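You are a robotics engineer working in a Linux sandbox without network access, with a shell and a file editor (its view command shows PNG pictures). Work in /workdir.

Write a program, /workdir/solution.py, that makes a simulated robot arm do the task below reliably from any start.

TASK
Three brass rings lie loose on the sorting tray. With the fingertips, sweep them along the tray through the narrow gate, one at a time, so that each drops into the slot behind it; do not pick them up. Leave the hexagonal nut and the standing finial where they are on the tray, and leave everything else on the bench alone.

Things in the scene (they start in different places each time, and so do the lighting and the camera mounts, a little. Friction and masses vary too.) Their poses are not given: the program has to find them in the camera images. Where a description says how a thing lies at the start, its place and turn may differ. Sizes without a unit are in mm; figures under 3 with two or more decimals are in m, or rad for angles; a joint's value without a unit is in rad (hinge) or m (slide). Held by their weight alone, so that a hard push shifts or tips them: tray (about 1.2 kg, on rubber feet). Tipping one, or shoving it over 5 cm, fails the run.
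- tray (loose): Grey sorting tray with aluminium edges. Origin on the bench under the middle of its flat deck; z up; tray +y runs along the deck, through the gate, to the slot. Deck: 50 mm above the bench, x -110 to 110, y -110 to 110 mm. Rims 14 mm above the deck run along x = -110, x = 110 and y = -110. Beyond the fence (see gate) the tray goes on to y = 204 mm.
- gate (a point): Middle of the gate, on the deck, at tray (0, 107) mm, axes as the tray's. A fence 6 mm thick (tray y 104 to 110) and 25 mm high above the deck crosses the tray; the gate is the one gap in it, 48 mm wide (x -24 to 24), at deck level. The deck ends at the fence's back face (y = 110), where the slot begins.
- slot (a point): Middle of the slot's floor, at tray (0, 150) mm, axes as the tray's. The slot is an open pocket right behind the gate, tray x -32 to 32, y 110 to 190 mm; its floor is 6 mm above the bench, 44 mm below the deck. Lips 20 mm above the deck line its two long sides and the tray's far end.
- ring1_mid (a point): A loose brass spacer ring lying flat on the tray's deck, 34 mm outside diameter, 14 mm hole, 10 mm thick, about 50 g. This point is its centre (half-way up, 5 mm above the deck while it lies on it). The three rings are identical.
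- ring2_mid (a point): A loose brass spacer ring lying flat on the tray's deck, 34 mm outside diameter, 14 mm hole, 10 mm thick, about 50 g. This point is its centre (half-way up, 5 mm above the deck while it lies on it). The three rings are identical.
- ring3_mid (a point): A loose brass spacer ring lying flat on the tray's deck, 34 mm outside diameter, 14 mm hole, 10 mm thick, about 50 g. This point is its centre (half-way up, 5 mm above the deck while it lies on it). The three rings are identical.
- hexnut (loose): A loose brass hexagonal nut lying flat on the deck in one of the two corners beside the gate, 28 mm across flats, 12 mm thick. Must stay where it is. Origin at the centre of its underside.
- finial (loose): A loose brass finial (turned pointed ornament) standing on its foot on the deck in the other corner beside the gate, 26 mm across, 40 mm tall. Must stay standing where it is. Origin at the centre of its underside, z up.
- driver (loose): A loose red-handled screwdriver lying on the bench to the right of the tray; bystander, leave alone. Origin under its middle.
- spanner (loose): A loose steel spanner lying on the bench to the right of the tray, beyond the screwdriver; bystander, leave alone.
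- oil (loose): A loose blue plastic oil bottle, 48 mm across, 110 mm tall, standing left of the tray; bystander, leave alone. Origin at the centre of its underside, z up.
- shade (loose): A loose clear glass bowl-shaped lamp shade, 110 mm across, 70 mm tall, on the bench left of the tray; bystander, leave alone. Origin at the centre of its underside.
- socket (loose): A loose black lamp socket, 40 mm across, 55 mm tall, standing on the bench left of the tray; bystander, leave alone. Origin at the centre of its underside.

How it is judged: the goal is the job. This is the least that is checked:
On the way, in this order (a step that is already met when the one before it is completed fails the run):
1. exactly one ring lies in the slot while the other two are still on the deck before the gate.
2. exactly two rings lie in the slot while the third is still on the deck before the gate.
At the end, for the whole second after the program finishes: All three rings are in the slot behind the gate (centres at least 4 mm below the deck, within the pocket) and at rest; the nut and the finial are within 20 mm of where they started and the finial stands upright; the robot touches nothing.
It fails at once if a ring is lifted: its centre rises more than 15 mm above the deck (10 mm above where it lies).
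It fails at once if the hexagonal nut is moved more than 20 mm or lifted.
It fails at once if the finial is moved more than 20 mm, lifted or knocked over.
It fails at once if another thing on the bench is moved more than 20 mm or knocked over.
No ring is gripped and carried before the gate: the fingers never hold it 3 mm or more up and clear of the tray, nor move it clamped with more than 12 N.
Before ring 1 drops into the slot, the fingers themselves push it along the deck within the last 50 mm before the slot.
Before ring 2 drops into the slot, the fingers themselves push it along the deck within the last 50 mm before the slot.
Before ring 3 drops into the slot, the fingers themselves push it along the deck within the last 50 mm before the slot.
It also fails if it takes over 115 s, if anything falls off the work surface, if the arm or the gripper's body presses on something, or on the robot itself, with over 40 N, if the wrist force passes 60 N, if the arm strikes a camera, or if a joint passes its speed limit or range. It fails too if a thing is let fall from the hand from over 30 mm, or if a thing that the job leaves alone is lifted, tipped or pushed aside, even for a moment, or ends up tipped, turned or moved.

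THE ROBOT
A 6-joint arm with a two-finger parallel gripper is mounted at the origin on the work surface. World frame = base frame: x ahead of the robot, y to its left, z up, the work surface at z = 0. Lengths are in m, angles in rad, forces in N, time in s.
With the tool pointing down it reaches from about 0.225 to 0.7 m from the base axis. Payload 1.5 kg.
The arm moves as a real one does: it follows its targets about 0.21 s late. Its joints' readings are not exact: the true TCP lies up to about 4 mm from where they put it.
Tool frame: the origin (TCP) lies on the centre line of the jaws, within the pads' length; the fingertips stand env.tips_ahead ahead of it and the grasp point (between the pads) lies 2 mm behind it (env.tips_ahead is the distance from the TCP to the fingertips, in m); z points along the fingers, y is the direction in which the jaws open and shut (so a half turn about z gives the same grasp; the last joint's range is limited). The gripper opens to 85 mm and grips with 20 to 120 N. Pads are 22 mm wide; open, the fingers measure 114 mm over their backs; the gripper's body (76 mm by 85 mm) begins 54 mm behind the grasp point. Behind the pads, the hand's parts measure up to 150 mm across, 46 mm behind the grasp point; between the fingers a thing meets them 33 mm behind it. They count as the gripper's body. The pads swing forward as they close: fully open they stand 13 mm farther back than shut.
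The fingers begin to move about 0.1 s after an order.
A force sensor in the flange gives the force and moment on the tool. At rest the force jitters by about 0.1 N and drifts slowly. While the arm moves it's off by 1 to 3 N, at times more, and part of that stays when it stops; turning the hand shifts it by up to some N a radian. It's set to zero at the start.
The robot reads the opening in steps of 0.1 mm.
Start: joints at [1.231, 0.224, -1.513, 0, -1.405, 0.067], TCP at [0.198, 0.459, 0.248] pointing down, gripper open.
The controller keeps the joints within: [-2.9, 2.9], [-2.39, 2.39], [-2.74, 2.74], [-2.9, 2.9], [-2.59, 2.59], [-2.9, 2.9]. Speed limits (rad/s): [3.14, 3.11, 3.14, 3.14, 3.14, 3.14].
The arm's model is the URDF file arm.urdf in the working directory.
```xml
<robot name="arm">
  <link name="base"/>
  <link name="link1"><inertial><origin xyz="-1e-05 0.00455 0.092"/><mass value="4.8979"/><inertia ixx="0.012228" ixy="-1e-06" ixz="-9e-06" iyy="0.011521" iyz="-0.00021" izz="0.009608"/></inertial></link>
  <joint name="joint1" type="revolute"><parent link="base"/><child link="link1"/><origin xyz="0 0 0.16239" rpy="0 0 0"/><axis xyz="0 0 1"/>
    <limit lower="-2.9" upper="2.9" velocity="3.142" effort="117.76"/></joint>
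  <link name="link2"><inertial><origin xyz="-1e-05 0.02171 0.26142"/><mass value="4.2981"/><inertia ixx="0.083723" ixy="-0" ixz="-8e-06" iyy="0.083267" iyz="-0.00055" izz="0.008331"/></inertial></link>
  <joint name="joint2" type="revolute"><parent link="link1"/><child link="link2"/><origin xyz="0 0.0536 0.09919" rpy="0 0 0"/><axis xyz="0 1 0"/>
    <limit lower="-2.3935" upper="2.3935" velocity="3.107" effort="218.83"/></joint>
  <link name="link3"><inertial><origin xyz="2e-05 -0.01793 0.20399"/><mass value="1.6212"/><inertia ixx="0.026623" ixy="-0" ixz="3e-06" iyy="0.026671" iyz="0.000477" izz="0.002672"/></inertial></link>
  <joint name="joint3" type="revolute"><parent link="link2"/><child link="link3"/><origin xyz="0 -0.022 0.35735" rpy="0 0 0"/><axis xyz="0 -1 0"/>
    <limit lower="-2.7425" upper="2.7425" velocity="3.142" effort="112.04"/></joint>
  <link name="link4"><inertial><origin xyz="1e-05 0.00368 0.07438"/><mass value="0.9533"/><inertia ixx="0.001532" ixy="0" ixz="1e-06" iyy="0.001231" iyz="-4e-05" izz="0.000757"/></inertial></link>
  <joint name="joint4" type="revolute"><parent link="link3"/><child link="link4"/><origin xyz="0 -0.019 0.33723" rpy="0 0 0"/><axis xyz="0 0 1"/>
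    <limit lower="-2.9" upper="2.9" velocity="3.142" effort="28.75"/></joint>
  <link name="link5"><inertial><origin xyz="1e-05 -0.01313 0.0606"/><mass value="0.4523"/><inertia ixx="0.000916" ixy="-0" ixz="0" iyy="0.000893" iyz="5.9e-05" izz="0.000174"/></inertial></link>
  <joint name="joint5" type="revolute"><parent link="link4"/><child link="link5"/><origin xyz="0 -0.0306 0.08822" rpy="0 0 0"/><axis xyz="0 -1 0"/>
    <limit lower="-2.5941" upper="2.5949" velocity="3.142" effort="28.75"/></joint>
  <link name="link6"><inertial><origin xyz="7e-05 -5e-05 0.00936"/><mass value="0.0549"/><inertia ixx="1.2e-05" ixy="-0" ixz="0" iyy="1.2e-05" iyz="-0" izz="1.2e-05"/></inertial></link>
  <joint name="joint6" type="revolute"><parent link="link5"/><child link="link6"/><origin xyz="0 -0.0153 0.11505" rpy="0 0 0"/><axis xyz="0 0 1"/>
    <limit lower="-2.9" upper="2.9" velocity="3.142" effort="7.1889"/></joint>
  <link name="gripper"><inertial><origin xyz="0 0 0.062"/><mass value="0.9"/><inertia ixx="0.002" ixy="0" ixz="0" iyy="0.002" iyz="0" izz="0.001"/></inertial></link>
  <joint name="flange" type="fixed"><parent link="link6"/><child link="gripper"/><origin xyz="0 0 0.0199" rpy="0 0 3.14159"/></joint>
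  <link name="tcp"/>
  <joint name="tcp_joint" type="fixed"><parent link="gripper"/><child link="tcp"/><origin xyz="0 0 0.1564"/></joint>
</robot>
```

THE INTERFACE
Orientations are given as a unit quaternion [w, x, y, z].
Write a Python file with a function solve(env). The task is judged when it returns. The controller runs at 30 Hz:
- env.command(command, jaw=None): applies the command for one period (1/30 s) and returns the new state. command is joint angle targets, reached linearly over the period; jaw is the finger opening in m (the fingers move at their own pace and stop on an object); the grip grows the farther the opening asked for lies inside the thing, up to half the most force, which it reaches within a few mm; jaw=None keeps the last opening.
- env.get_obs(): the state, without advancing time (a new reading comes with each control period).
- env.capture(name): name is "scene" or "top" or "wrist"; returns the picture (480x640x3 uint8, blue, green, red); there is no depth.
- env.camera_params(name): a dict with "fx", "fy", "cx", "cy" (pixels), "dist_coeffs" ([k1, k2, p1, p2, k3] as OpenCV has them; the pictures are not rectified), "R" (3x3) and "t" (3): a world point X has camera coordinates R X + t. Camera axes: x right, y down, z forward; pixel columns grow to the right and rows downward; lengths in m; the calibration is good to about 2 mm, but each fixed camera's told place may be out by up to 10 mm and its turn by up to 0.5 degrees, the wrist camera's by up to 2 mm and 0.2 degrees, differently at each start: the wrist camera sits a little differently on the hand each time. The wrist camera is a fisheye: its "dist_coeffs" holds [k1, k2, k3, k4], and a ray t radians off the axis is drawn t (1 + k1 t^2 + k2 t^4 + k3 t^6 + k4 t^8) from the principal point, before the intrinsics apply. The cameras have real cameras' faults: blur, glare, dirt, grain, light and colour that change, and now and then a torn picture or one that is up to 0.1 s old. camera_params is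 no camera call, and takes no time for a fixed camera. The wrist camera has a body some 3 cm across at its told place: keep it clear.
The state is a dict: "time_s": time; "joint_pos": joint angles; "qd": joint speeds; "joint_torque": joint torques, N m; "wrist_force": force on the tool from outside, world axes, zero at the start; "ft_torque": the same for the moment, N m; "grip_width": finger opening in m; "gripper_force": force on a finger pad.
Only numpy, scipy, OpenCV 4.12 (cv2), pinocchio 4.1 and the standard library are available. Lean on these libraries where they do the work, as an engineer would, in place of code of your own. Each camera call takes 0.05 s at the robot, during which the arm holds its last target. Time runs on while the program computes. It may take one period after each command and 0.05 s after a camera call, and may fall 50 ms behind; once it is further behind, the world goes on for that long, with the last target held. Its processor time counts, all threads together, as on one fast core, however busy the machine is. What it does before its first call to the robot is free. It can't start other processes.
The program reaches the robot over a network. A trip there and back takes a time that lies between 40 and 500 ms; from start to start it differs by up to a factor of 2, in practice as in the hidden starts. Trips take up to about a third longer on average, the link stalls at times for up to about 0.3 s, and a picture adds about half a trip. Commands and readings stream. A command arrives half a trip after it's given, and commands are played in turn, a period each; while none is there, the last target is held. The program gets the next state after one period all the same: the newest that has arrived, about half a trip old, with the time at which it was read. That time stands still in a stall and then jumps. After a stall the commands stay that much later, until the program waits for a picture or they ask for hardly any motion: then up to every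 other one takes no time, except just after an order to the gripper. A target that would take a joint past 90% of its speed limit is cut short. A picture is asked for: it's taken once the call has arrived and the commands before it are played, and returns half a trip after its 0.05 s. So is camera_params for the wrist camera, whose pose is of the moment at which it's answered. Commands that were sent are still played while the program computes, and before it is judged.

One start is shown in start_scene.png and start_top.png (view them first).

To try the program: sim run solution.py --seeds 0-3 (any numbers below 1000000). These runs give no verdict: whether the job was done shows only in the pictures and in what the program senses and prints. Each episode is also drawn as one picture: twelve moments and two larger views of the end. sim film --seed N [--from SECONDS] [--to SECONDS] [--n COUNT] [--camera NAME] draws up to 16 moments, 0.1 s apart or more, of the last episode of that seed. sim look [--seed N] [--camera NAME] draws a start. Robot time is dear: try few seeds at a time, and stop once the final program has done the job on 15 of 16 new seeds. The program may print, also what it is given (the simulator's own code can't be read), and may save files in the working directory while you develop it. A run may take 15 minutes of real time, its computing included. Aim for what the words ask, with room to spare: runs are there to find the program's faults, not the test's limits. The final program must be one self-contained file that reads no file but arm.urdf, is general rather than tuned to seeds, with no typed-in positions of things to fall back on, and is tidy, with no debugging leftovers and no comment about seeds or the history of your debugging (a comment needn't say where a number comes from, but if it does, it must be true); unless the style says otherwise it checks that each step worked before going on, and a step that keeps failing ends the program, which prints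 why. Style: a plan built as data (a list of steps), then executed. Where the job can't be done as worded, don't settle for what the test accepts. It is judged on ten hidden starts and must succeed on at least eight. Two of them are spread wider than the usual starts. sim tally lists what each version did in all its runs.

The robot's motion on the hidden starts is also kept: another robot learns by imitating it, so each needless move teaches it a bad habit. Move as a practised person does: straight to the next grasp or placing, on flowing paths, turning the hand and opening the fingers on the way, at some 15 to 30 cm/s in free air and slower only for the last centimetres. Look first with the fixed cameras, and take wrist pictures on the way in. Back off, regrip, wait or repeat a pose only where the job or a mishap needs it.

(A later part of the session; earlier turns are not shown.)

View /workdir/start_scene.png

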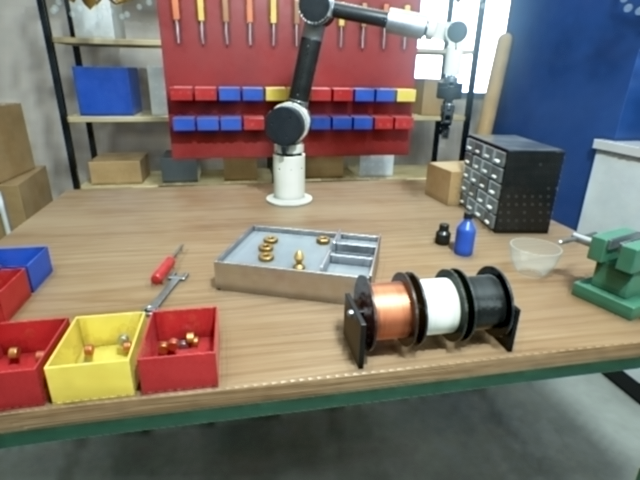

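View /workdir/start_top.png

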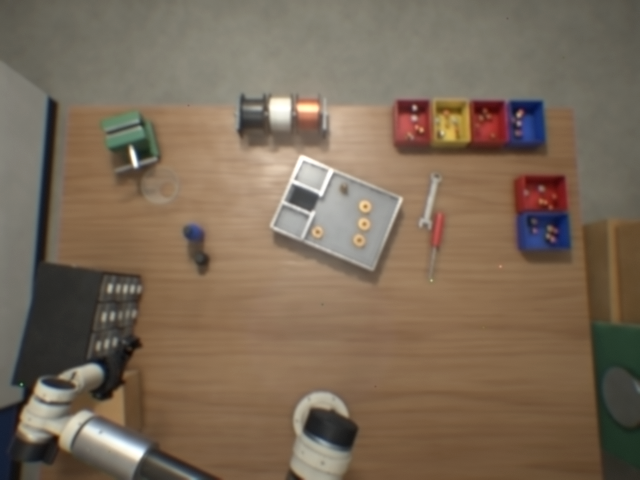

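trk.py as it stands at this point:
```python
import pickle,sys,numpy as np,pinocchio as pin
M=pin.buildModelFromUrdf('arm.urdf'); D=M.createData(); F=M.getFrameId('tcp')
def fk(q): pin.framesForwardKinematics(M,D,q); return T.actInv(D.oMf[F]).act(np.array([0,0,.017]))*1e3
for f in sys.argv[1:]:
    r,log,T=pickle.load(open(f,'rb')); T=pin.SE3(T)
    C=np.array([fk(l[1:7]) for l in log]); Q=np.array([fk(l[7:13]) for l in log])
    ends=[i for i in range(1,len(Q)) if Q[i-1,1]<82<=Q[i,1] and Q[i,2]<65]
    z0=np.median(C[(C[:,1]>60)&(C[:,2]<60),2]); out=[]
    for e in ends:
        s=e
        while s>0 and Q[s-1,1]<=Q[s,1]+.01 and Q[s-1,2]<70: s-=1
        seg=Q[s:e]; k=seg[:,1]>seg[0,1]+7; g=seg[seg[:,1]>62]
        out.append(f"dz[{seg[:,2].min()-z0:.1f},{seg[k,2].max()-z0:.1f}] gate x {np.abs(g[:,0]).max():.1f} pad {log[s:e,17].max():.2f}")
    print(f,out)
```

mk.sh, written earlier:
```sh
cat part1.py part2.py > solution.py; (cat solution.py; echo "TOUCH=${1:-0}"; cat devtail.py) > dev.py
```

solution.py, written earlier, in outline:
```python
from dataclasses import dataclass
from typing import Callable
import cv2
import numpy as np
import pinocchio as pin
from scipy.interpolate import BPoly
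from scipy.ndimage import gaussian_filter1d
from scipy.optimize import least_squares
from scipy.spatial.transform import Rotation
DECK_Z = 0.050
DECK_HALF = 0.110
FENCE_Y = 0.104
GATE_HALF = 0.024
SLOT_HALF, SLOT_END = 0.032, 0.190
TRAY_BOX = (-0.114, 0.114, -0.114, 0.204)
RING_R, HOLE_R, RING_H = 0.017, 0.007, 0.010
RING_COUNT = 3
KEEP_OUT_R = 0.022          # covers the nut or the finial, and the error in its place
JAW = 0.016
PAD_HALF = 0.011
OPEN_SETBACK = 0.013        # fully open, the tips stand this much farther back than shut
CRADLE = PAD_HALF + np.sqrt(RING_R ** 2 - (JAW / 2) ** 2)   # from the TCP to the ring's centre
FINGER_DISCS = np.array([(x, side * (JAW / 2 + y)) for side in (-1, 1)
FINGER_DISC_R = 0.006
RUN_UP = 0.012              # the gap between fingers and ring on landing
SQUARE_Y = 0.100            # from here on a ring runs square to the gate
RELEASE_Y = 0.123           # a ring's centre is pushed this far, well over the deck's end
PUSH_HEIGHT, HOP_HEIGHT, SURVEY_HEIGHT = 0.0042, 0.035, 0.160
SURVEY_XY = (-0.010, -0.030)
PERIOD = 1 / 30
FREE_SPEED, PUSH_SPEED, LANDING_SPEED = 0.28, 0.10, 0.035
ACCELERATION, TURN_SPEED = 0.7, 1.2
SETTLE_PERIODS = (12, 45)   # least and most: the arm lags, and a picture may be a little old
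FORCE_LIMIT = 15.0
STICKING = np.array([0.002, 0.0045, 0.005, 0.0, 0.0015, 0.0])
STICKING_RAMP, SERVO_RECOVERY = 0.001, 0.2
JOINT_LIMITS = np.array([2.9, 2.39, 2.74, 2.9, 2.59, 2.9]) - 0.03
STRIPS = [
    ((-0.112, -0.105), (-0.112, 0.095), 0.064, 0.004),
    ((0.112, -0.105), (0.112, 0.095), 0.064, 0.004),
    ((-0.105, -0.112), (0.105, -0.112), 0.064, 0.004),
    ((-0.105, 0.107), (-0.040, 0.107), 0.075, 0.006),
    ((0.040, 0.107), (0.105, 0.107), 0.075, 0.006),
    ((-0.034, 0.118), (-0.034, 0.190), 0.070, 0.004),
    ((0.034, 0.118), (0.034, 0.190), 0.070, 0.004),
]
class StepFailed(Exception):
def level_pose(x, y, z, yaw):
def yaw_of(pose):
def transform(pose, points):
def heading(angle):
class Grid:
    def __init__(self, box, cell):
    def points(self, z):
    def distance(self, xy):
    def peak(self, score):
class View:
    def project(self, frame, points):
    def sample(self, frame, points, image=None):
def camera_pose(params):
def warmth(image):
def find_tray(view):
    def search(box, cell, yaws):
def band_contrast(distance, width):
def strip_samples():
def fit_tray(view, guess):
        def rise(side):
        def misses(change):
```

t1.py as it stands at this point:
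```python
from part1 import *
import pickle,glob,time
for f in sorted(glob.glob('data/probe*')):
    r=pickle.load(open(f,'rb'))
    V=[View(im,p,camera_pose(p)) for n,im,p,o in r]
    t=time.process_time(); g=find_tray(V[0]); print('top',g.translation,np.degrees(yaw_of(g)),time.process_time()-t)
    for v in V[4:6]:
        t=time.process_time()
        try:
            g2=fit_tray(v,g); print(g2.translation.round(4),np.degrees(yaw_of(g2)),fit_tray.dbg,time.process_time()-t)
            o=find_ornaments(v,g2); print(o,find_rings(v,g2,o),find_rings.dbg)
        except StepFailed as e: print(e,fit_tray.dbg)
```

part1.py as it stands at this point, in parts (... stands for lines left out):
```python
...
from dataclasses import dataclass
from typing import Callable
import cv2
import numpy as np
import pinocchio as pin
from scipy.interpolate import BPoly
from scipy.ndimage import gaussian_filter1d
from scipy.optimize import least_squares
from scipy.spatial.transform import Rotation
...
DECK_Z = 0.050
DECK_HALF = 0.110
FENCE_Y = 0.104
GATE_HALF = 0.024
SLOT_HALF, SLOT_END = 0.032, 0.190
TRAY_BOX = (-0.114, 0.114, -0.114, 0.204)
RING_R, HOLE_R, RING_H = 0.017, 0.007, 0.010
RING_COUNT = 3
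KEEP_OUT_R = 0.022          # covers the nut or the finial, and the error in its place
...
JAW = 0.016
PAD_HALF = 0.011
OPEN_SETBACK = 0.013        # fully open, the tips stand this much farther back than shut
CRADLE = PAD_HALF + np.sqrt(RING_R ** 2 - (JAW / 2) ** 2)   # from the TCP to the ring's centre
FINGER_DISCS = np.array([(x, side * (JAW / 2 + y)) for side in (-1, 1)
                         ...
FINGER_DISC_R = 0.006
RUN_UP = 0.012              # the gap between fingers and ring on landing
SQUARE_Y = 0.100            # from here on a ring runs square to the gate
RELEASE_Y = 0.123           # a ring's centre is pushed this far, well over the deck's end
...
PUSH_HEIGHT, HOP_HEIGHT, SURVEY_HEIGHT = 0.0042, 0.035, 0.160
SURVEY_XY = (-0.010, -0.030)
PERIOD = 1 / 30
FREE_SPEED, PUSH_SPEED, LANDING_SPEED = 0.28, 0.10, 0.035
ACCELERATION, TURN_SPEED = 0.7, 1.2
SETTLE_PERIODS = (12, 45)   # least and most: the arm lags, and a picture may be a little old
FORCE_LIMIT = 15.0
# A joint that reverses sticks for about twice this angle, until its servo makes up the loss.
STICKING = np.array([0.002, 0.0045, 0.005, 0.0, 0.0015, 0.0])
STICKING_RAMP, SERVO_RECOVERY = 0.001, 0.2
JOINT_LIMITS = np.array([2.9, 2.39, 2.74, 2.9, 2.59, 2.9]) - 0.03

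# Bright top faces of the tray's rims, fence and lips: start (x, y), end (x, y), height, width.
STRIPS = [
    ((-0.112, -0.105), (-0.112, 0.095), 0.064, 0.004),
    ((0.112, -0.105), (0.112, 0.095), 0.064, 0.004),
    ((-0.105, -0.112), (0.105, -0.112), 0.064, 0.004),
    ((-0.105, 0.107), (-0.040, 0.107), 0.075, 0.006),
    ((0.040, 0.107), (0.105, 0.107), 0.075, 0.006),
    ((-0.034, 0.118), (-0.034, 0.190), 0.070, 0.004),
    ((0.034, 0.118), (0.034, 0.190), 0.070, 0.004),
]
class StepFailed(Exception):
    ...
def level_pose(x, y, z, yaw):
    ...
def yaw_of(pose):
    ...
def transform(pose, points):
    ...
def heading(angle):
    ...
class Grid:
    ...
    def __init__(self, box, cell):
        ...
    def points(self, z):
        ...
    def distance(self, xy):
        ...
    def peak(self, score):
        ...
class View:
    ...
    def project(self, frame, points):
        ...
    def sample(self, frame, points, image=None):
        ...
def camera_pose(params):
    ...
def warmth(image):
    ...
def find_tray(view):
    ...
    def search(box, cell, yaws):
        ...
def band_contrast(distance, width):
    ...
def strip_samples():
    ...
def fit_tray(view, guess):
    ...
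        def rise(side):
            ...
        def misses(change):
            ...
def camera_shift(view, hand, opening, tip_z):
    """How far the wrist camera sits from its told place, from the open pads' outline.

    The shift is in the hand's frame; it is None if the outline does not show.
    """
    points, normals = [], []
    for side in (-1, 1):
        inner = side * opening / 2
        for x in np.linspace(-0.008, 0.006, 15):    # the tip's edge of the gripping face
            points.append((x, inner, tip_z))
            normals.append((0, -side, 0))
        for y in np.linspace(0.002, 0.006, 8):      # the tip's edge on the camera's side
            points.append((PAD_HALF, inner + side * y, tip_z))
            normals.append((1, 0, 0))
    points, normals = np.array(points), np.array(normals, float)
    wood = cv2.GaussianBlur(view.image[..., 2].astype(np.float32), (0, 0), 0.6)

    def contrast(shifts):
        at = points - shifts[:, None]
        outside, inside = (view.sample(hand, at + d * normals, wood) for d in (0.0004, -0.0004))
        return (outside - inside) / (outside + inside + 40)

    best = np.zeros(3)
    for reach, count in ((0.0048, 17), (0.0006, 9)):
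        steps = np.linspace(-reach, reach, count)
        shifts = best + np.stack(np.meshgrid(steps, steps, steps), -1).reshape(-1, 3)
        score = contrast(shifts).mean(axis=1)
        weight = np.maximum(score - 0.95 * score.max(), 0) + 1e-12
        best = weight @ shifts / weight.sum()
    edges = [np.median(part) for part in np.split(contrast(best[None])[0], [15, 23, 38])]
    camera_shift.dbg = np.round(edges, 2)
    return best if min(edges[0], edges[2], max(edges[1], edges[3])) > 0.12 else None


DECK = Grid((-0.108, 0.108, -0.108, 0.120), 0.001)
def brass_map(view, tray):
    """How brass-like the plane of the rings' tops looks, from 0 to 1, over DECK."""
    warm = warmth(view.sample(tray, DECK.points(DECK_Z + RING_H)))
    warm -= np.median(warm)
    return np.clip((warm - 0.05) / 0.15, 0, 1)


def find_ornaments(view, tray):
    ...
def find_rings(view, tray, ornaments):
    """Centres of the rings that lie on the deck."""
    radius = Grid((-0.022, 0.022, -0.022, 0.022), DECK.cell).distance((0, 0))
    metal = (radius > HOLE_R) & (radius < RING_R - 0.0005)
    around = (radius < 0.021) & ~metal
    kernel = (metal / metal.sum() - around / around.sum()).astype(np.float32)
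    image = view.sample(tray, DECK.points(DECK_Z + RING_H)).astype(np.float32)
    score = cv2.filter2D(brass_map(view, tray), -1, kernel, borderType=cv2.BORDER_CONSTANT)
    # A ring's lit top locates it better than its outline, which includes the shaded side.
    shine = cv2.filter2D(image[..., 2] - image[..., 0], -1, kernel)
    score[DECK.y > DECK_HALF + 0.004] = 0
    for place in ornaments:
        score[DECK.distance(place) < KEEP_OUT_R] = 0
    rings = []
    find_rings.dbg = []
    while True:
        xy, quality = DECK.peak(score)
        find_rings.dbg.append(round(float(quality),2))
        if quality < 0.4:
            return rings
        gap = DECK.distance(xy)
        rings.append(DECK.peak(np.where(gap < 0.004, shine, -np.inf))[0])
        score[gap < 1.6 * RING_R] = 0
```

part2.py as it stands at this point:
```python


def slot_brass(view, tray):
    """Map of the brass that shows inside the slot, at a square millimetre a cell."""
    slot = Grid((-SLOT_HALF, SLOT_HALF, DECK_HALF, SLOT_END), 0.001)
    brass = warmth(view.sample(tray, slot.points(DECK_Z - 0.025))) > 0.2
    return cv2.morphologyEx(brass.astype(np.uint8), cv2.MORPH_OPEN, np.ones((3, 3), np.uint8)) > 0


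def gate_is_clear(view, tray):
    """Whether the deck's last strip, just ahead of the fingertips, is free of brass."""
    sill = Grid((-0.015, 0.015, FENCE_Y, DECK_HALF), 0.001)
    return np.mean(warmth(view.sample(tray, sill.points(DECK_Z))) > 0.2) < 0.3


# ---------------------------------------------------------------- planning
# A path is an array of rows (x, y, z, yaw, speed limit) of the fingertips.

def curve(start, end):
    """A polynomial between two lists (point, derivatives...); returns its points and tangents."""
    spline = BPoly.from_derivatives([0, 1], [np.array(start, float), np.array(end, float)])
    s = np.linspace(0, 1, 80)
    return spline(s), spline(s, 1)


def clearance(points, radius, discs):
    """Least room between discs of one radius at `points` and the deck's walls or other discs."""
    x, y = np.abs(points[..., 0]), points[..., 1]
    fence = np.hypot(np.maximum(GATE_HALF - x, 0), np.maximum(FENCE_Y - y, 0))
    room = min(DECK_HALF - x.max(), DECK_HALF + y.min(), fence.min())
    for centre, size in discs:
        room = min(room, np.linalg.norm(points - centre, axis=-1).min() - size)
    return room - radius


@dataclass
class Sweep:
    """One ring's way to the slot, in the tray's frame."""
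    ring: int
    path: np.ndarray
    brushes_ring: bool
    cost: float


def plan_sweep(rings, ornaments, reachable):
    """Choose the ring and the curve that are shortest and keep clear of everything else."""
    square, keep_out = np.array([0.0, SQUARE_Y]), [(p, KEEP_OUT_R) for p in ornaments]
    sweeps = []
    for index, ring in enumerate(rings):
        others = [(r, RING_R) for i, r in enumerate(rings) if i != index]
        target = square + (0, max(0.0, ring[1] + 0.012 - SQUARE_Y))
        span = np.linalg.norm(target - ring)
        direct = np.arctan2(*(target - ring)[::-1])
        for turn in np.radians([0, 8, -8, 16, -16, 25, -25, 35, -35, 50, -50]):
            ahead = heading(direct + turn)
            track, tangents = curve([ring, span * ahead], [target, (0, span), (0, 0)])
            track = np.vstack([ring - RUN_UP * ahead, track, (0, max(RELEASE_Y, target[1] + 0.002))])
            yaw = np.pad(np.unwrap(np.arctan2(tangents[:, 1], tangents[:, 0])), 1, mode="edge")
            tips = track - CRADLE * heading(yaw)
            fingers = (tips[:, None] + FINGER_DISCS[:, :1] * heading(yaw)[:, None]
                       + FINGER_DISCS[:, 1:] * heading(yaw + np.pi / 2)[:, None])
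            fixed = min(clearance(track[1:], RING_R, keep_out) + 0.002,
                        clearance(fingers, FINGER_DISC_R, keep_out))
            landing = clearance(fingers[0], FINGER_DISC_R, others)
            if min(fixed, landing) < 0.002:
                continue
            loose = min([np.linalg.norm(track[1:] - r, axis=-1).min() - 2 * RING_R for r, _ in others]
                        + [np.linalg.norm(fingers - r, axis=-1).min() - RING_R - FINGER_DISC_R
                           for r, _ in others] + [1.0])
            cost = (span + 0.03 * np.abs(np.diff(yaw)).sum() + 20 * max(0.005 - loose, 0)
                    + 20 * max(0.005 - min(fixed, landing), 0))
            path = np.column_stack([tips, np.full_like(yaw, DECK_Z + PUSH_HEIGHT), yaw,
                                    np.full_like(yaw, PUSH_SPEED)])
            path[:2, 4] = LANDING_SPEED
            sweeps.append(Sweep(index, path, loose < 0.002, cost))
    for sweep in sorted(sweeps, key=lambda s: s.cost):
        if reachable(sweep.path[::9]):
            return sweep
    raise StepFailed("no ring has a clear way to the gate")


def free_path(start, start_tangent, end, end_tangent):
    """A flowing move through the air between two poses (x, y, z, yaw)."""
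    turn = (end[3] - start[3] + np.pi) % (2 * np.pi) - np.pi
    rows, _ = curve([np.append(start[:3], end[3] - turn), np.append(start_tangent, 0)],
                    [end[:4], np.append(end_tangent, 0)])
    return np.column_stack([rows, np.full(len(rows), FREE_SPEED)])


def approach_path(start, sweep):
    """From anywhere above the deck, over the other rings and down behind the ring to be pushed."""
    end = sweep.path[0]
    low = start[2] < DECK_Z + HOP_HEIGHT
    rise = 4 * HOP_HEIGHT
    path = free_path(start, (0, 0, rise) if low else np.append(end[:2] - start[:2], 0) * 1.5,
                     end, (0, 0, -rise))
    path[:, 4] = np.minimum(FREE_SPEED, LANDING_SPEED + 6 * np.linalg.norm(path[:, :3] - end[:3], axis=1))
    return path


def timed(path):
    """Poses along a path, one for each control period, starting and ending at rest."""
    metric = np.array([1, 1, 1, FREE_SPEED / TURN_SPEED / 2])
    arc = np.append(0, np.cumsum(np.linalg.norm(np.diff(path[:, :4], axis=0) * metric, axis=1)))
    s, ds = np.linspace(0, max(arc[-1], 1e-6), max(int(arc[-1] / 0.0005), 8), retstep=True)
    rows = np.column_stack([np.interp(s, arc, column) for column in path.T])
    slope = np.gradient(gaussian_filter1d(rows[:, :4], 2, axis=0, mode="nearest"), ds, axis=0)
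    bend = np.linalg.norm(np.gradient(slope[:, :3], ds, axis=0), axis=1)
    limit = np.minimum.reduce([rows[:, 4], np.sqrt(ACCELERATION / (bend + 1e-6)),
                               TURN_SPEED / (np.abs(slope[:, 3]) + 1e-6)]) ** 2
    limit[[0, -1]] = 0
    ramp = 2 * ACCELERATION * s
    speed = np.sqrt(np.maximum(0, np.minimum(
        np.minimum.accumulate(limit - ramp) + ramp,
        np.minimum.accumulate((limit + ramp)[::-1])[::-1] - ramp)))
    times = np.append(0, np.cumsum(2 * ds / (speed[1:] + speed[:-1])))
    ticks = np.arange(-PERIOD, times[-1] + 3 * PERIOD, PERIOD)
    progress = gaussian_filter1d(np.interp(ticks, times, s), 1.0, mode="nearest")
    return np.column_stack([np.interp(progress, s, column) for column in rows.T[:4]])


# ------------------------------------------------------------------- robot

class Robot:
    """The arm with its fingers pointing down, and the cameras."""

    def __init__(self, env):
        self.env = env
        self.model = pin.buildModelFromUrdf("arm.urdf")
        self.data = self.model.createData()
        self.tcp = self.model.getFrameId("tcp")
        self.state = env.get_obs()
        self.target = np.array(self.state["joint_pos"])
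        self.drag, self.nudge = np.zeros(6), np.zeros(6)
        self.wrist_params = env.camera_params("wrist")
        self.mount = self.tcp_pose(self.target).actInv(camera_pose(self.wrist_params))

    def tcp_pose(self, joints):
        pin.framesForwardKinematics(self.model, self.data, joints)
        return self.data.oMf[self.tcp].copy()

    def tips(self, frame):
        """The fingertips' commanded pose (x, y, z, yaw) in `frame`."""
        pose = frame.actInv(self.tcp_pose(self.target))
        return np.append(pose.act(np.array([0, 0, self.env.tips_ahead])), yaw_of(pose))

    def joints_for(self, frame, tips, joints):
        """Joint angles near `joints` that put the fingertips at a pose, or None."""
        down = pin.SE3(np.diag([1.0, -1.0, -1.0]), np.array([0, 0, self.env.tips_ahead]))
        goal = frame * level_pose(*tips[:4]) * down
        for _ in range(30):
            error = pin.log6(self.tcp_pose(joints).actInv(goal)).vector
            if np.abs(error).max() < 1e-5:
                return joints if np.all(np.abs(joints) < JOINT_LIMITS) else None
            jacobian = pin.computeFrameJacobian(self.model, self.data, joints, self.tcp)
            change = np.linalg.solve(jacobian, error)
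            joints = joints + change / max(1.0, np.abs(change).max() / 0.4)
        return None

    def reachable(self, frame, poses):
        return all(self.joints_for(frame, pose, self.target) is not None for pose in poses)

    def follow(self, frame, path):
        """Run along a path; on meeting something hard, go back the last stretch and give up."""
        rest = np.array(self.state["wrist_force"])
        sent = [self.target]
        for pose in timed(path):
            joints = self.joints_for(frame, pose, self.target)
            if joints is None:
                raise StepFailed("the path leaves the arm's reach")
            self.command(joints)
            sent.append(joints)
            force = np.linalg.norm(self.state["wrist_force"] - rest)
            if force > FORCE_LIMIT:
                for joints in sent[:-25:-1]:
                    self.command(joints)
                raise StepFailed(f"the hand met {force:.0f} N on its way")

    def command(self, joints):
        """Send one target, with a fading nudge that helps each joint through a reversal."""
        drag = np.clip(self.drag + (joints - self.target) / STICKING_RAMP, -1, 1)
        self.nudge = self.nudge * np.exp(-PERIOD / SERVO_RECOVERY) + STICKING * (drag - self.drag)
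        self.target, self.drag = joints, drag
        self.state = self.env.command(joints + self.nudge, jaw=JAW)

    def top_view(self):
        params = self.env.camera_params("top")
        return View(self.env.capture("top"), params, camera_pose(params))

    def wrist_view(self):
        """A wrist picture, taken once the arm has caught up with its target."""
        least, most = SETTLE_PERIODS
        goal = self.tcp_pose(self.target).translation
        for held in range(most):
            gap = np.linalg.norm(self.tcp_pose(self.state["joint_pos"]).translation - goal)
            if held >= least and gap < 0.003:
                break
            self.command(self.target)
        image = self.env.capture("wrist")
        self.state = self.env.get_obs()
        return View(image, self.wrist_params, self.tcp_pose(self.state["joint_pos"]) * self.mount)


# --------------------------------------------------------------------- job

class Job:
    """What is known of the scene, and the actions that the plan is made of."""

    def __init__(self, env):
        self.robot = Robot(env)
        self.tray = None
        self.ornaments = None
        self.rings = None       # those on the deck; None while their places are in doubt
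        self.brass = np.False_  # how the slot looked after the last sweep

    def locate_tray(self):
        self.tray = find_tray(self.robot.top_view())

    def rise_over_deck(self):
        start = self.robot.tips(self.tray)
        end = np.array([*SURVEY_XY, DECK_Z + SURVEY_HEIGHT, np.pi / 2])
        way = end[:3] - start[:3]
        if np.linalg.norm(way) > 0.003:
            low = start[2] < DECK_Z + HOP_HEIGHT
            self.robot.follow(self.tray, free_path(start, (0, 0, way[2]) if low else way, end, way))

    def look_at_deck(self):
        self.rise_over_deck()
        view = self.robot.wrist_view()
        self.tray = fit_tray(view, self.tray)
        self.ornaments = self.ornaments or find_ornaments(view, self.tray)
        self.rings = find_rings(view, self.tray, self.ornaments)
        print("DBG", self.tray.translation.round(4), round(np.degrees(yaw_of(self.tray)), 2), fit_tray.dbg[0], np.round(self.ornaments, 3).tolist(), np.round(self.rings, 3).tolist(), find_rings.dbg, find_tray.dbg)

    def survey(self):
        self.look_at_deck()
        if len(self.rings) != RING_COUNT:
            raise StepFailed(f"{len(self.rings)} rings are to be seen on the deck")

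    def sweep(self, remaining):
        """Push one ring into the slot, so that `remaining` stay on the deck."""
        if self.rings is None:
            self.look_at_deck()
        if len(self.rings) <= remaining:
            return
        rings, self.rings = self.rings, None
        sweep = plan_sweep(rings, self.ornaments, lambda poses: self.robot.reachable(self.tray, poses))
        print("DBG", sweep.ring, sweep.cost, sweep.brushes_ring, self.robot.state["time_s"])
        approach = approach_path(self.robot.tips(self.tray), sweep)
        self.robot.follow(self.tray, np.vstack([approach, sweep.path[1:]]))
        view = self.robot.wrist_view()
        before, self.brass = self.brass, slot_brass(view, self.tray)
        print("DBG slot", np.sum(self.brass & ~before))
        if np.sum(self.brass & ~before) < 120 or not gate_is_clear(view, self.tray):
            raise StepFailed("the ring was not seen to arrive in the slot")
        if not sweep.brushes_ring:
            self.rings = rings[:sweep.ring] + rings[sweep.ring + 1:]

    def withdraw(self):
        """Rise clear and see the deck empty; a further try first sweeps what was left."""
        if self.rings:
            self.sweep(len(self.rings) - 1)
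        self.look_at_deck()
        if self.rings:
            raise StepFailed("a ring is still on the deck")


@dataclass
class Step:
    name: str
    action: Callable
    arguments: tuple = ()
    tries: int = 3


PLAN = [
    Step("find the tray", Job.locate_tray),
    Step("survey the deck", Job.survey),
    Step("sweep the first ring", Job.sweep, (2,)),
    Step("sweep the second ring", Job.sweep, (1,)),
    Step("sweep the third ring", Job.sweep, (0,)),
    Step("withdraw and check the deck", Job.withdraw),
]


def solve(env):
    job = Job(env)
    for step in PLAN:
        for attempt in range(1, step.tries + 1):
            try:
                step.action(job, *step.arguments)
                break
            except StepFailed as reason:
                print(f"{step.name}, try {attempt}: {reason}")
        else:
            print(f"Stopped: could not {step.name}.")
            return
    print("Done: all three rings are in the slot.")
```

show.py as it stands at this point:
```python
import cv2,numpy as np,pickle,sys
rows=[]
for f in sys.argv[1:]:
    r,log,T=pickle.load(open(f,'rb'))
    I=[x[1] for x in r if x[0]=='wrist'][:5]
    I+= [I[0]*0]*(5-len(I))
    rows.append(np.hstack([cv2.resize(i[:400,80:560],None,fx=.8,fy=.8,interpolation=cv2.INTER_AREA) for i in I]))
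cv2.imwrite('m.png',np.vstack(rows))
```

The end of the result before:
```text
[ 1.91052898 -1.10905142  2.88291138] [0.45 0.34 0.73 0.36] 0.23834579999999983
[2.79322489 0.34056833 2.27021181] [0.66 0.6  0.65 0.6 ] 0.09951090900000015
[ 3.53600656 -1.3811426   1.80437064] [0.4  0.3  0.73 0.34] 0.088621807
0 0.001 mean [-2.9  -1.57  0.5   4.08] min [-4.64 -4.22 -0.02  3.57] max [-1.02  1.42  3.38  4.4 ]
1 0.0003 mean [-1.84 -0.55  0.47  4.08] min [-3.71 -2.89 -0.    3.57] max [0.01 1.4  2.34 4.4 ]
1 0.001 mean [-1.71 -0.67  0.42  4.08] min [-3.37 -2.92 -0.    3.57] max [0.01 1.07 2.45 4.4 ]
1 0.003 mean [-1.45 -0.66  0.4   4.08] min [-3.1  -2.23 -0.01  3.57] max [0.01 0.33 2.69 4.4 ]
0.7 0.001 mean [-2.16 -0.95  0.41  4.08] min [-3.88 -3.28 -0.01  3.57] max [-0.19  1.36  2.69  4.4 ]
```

```bash
cd /workdir; mkdir -p w; for s in $(seq 1 30); do f=$(sim look --seed $s --camera wrist | sed 's/picture: //'); mv $f w/$s.png; done
cat > t4.py <<'E'
from solution import *
import pickle,glob
M=pin.buildModelFromUrdf('arm.urdf'); D=M.createData()
n,im,p,o=pickle.load(open(sorted(glob.glob('data/probe*'))[0],'rb'))[3]
pin.framesForwardKinematics(M,D,o['joint_pos']); T=D.oMf[M.getFrameId('tcp')]
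A=[];I=[]
touch={1:-1.35,2:-.6,3:-1.5,4:1.25,5:.42,6:-2.2}
for s in range(1,31):
    im=cv2.imread(f'w/{s}.png'); d=camera_shift(View(im,p,camera_pose(p)),T,o['grip_width'],.017-OPEN_SETBACK)
    print(s,None if d is None else (d*1e3).round(2),camera_shift.dbg,touch.get(s,'')); I.append(im[270:390,180:560])
    if d is not None: A.append(d*1e3)
print(np.mean(A,0),np.std(A,0),np.min(A,0),np.max(A,0))
cv2.imwrite('m.png',np.vstack([np.hstack(I[i:i+5]) for i in range(0,30,5)]))
E
python3 t4.py
```

View /workdir/m.png

```text
1 [2.79 0.35 2.25] [0.63 0.58 0.62 0.58] -1.35
2 [ 3.53 -1.38  1.82] [0.4  0.3  0.73 0.34] -0.6
3 [ 1.92 -1.11  2.88] [0.46 0.35 0.73 0.37] -1.5
4 [ 1.58 -0.96  0.52] [0.76 0.59 0.62 0.6 ] 1.25
5 [ 0.7  -1.45  1.07] [0.7  0.26 0.55 0.59] 0.42
6 [ 2.09 -1.58  3.42] [0.79 0.53 0.56 0.62] -2.2
7 [ 2.03 -0.43  2.67] [0.58 0.56 0.7  0.29] 
8 [ 2.62 -0.29  2.22] [0.71 0.29 0.18 0.36] 
9 [ 2.1  -1.73  2.38] [0.78 0.33 0.43 0.32] 
10 [3.12 0.29 1.19] [0.78 0.48 0.76 0.58] 
11 [ 3.51 -1.56  1.69] [0.8  0.6  0.73 0.5 ] 
12 [ 1.36 -0.89  3.17] [0.53 0.5  0.66 0.57] 
13 [ 1.98 -2.02  3.15] [0.73 0.35 0.73 0.44] 
14 [ 2.84 -1.52  2.4 ] [0.32 0.35 0.74 0.56] 
15 [1.74 0.73 3.27] [0.55 0.53 0.74 0.62] 
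16 [ 3.08 -0.78  3.08] [0.37 0.4  0.74 0.65] 
17 [ 0.94 -0.64  3.18] [0.74 0.36 0.53 0.58] 
18 [ 3.23 -1.32  3.3 ] [0.65 0.61 0.57 0.56] 
19 [ 2.63 -0.01  2.08] [0.6  0.63 0.65 0.66] 
20 [ 1.93 -1.13  2.67] [0.52 0.42 0.65 0.63] 
21 [ 1.4  -1.11  2.49] [0.59 0.59 0.64 0.65] 
22 [ 2.69 -1.23  1.41] [0.44 0.43 0.61 0.54] 
23 [ 2.41 -1.28  3.81] [0.56 0.32 0.74 0.48] 
24 [0.44 0.38 1.26] [0.39 0.21 0.75 0.23] 
25 [2.85 0.21 2.11] [0.36 0.34 0.72 0.56] 
26 [ 3.7  -0.61  2.31] [0.65 0.4  0.52 0.57] 
27 [ 1.82 -2.17  1.62] [0.76 0.3  0.73 0.54] 
28 [ 1.17 -0.22  1.17] [0.15 0.21 0.69 0.6 ] 
29 [ 3.2  -1.27  2.88] [0.32 0.33 0.73 0.29] 
30 [ 3.17 -1.15  1.08] [0.28 0.34 0.73 0.7 ] 
[ 2.28587613 -0.8623972   2.28426887] [0.86235028 0.74384545 0.83749498] [ 0.44216211 -2.17143802  0.51897184] [3.70312309 0.73234985 3.80700596]
```

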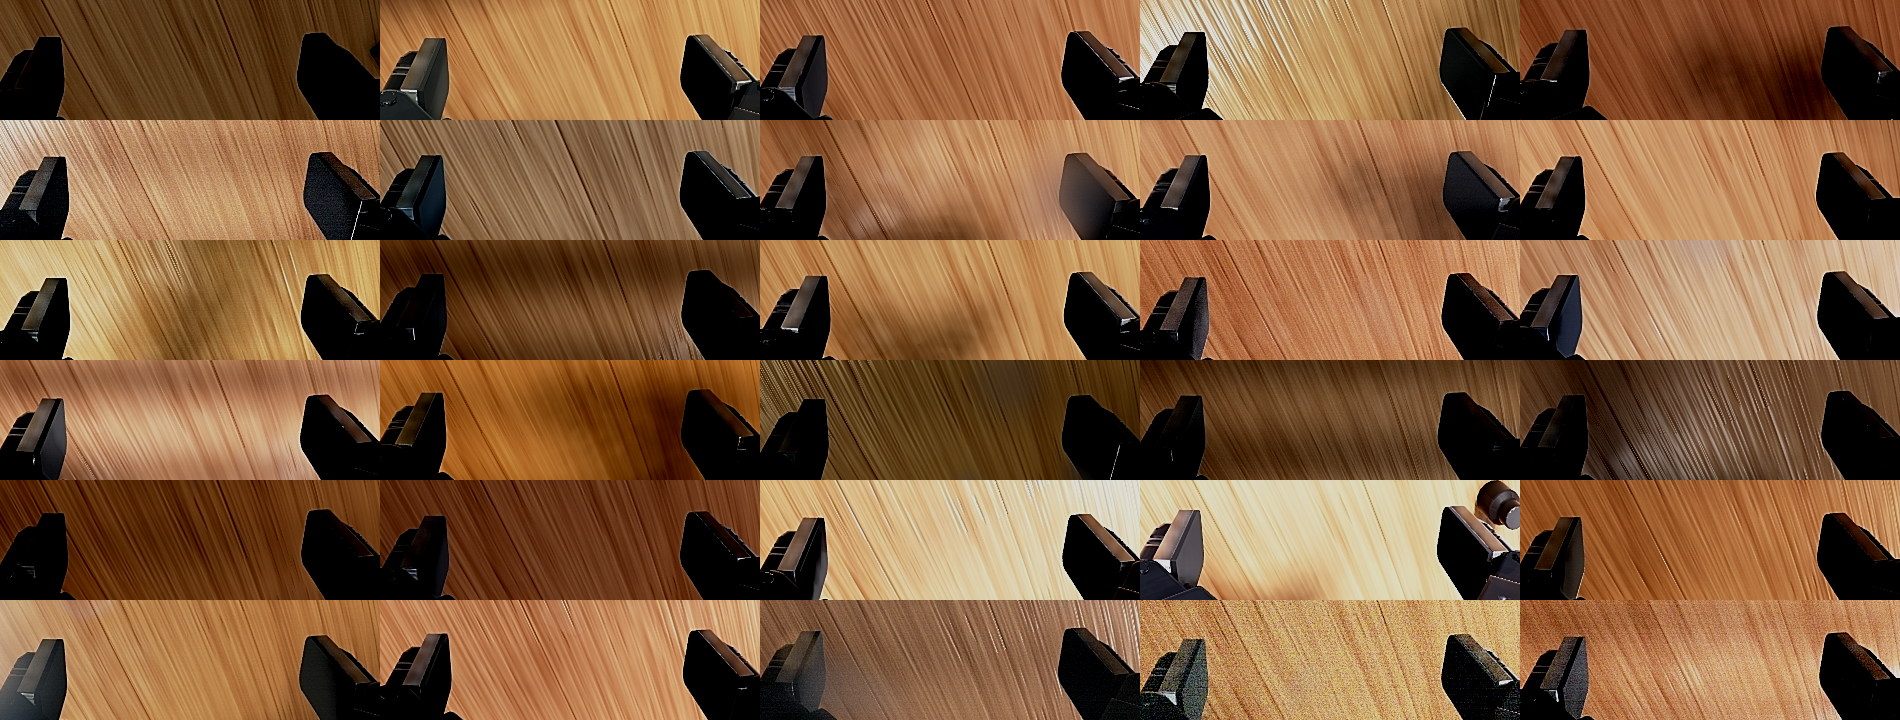

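```bash
cd /workdir; python3 - <<'E'
s=open('part1.py').read()
s=s.replace("SERVO_RECOVERY = 0.001,","SERVO_RECOVERY = 0.002,")
s=s.replace("CRADLE =","OUTLINE_INSET = 0.0015      # a tip's outline in a picture lies this far within its nominal corner\nCRADLE =")
s=s.replace("points.append((x, inner, tip_z))","points.append((x, inner, tip_z - OUTLINE_INSET))")
s=s.replace("points.append((PAD_HALF, inner + side * y, tip_z))","points.append((PAD_HALF - OUTLINE_INSET, inner + side * y, tip_z - OUTLINE_INSET))")
s=s.replace("np.linspace(-0.008, 0.006, 15)","np.linspace(-0.009, 0.005, 15)").replace("((0.0048, 17), (0.0006, 9))","((0.0035, 15), (0.0006, 9))")
s=s.replace("(warm - 0.05) / 0.15","(warm - 0.04) / 0.10").replace("quality < 0.4:","quality < 0.38:")
open('part1.py','w').write(s)
s=open('part2.py').read()
a=s.index('    def wrist_view'); b=s.index('# ------',a)
s=s[:a]+'''    def settle(self):
        """Hold the target until the arm has caught up with it."""
        least, most = SETTLE_PERIODS
        goal = self.tcp_pose(self.target).translation
        for held in range(most):
            gap = np.linalg.norm(self.tcp_pose(self.state["joint_pos"]).translation - goal)
            if held >= least and gap < 0.003:
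                return
            self.command(self.target)

    def wrist_view(self):
        """A wrist picture; the arm must be at rest."""
        image = self.env.capture("wrist")
        self.state = self.env.get_obs()
        return View(image, self.wrist_params, self.tcp_pose(self.state["joint_pos"]) * self.mount)

    def calibrate_mount(self):
        """Correct the wrist camera's told place by where it sees the open fingertips."""
        for _ in range(2):
            view = self.wrist_view()
            shift = camera_shift(view, self.tcp_pose(self.state["joint_pos"]),
                                 self.state["grip_width"], self.env.tips_ahead - OPEN_SETBACK)
            if shift is not None:
                print("DBG shift", (shift * 1e3).round(1))
                self.mount = level_pose(*shift, 0) * self.mount
                return
        print("The fingertips do not show clearly; the wrist camera's told place is used.")


'''+s[b:]
s=s.replace('''        """Run along a path; on meeting something hard, go back the last stretch and give up."""''','''        """Run along a path and come to rest; on meeting something hard, back off and give up."""''')
s=s.replace('''                    self.command(joints)
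                raise StepFailed(f"the hand met {force:.0f} N on its way")
''','''                    self.command(joints)
                self.settle()
                raise StepFailed(f"the hand met {force:.0f} N on its way")
        self.settle()
''')
s=s.replace('''    def rise_over_deck''','''    def calibrate_wrist_camera(self):
        self.robot.calibrate_mount()

    def rise_over_deck''')
s=s.replace('''    Step("survey''','''    Step("calibrate the wrist camera", Job.calibrate_wrist_camera),
    Step("survey''')
open('part2.py','w').write(s)
E
sed -i "s/if x\[0\]=='wrist'\]\[:5\]/if x[0]=='wrist'][1:6]/" show.py
sh mk.sh 1; python3 t4.py | tail -31 | awk 'NR<7||/None/||NR==31'; mkdir -p old; mv data/run_* old; sim run dev.py --seeds 5-8; python3 trk.py data/run_*; python3 show.py data/run_*
```

View /workdir/m.png

```text
1 [1.32 0.32 0.69] [0.63 0.58 0.6  0.58] -1.35
2 [ 2.05 -1.38  0.28] [0.4  0.3  0.74 0.33] -0.6
3 [ 0.44 -1.09  1.36] [0.46 0.35 0.72 0.38] -1.5
4 [ 0.04 -0.94 -0.91] [0.78 0.59 0.64 0.61] 1.25
5 [-0.79 -1.45 -0.45] [0.71 0.26 0.55 0.59] 0.42
6 [ 0.59 -1.58  1.92] [0.77 0.53 0.58 0.62] -2.2
[ 0.80005445 -0.86059306  0.76235803] [0.86132724 0.74355666 0.82051724] [-1.04683519 -2.1796204  -0.91253039] [2.22094981 0.72785705 2.27745386]
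seed 5: ran (30.81 s, 0.43 s of it while the program computed)
  peaks (forces smoothed over 0.04 s; joint_speed as a share of its limit): {'wrist_N': 9.11, 'joint_speed': 0.34}
  printed:
    DBG shift [-0.8 -1.4 -0.5]
    DBG [ 0.5601 -0.1325  0.0017] 20.05 [50 50 36 16 16  3  4] [[-0.081, 0.067], [0.074, 0.071]] [[-0.058, -0.041], [-0.006, -0.038], [0.063, -0.039]] [0.79, 0.79, 0.77, 0.12] 0.9971525
    DBG 1 0.16323385986191044 False 5.525
    DBG slot 575
    DBG 0 0.19551667320748473 False 9.8917
    DBG slot 338
    DBG 0 0.19935455951703318 False 14.625
    DBG slot 946
    DBG [ 0.5601 -0.1327  0.0018] 20.04 [50 50 33 16 16  2  3] [[-0.081, 0.067], [0.074, 0.071]] [] [0.17] 0.9971525
    Done: all three rings are in the slot.
    TOUCH (0, 0.0) meas z mm -0.04 cmd -1.09
    peak 8.19105063398054
    data/run_560_-132.pkl
seed 6: ran (31.62 s, 0.38 s of it while the program computed)
  peaks (forces smoothed over 0.04 s; joint_speed as a share of its limit): {'wrist_N': 12.67, 'joint_speed': 0.38}
  printed:
    DBG shift [ 0.6 -1.6  1.9]
    DBG [ 0.4886 -0.0164  0.0018] 21.97 [50 50 40 16 15  2  3] [[-0.074, 0.063], [0.074, 0.061]] [[-0.005, -0.036], [0.062, -0.025], [-0.062, -0.038]] [0.78, 0.75, 0.68, 0.12] 1.0717802
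    DBG 0 0.16071872423345376 False 5.3583
    DBG slot 589
    DBG 0 0.18826272701137564 False 9.65
    DBG slot 352
    DBG 0 0.19589233877836315 False 14.55
    DBG slot 397
    DBG [ 0.4887 -0.0163  0.0019] 21.97 [50 50 36 16 15  2  3] [[-0.074, 0.063], [0.074, 0.061]] [] [0.12] 1.0717802
    Done: all three rings are in the slot.
    TOUCH (0, 0.0) meas z mm -0.21 cmd -1.44
    peak 11.717373816406162
    data/run_488_-16.pkl
seed 7: ran (31.72 s, 0.37 s of it while the program computed)
  peaks (forces smoothed over 0.04 s; joint_speed as a share of its limit): {'wrist_N': 11.16, 'joint_speed': 0.4}
  printed:
    DBG shift [ 0.6 -0.4  1.1]
    DBG [ 0.5484 -0.0067  0.0017] -4.89 [50 50 36 16 15  1  2] [[-0.076, 0.057], [0.074, 0.052]] [[-0.059, -0.042], [0.009, -0.032], [0.058, -0.042]] [0.83, 0.8, 0.7, 0.17] 1.103992
    DBG 1 0.15915798339215467 False 5.4417
    DBG slot 531
    DBG 1 0.19632662257443503 False 9.85
    DBG slot 440
    DBG 0 0.19699334169593827 False 14.95
    DBG slot 413
    DBG [ 0.5485 -0.0067  0.0019] -4.89 [50 50 34 16 15  2  3] [[-0.076, 0.057], [0.074, 0.052]] [] [0.19] 1.103992
    Done: all three rings are in the slot.
    TOUCH (0, 0.0) meas z mm -0.19 cmd -1.44
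    peak 8.736777735776688
    data/run_548_-6.pkl
seed 8: ran (31.98 s, 0.47 s of it while the program computed)
  peaks (forces smoothed over 0.04 s; joint_speed as a share of its limit): {'wrist_N': 10.32, 'joint_speed': 0.33}
  printed:
    DBG shift [ 1.1 -0.3  0.7]
    DBG [0.5793 0.0881 0.002 ] 13.25 [50 50 36 16 16  1  2] [[-0.073, 0.054], [0.076, 0.065]] [[-0.048, -0.034], [-0.008, -0.036], [0.048, -0.041]] [0.77, 0.71, 0.68, 0.12] 1.0389289
    DBG 2 0.19343145583174315 False 5.4083
    DBG slot 605
    DBG 0 0.22487251341543046 False 10.2583
    DBG slot 492
    DBG 0 0.16242565453157704 False 15.675
    DBG slot 382
    DBG [0.5793 0.0883 0.0023] 13.24 [50 50 34 16 16  3  3] [[-0.073, 0.054], [0.076, 0.065]] [] [0.12] 1.0389289
    Done: all three rings are in the slot.
    TOUCH (0, 0.0) meas z mm -0.48 cmd -1.79
    peak 8.87103192091835
    data/run_579_88.pkl
seed 5 drawn, picture: /workdir/pics/film_13_5.png
seed 6 drawn, picture: /workdir/pics/film_13_6.png
seed 7 drawn, picture: /workdir/pics/film_13_7.png
seed 8 drawn, picture: /workdir/pics/film_13_8.png
4 run
data/run_488_-16.pkl ['dz[-0.5,0.2] gate x 0.1 pad 0.09', 'dz[-1.2,0.1] gate x 0.7 pad 0.16', 'dz[-0.4,0.3] gate x 1.5 pad 0.15']
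data/run_548_-6.pkl ['dz[-1.1,1.5] gate x 1.2 pad 0.07', 'dz[-1.7,1.0] gate x 0.7 pad 0.26', 'dz[-0.4,0.2] gate x 0.5 pad 0.05']
data/run_560_-132.pkl ['dz[-0.4,0.3] gate x 0.2 pad 0.04', 'dz[-1.0,1.2] gate x 0.3 pad 0.12', 'dz[-1.1,0.2] gate x 0.4 pad 0.05']
data/run_579_88.pkl ['dz[-1.0,0.3] gate x 0.8 pad 0.16', 'dz[-1.8,-0.2] gate x 0.7 pad 0.18', 'dz[-1.2,1.0] gate x 0.3 pad 0.09']
```

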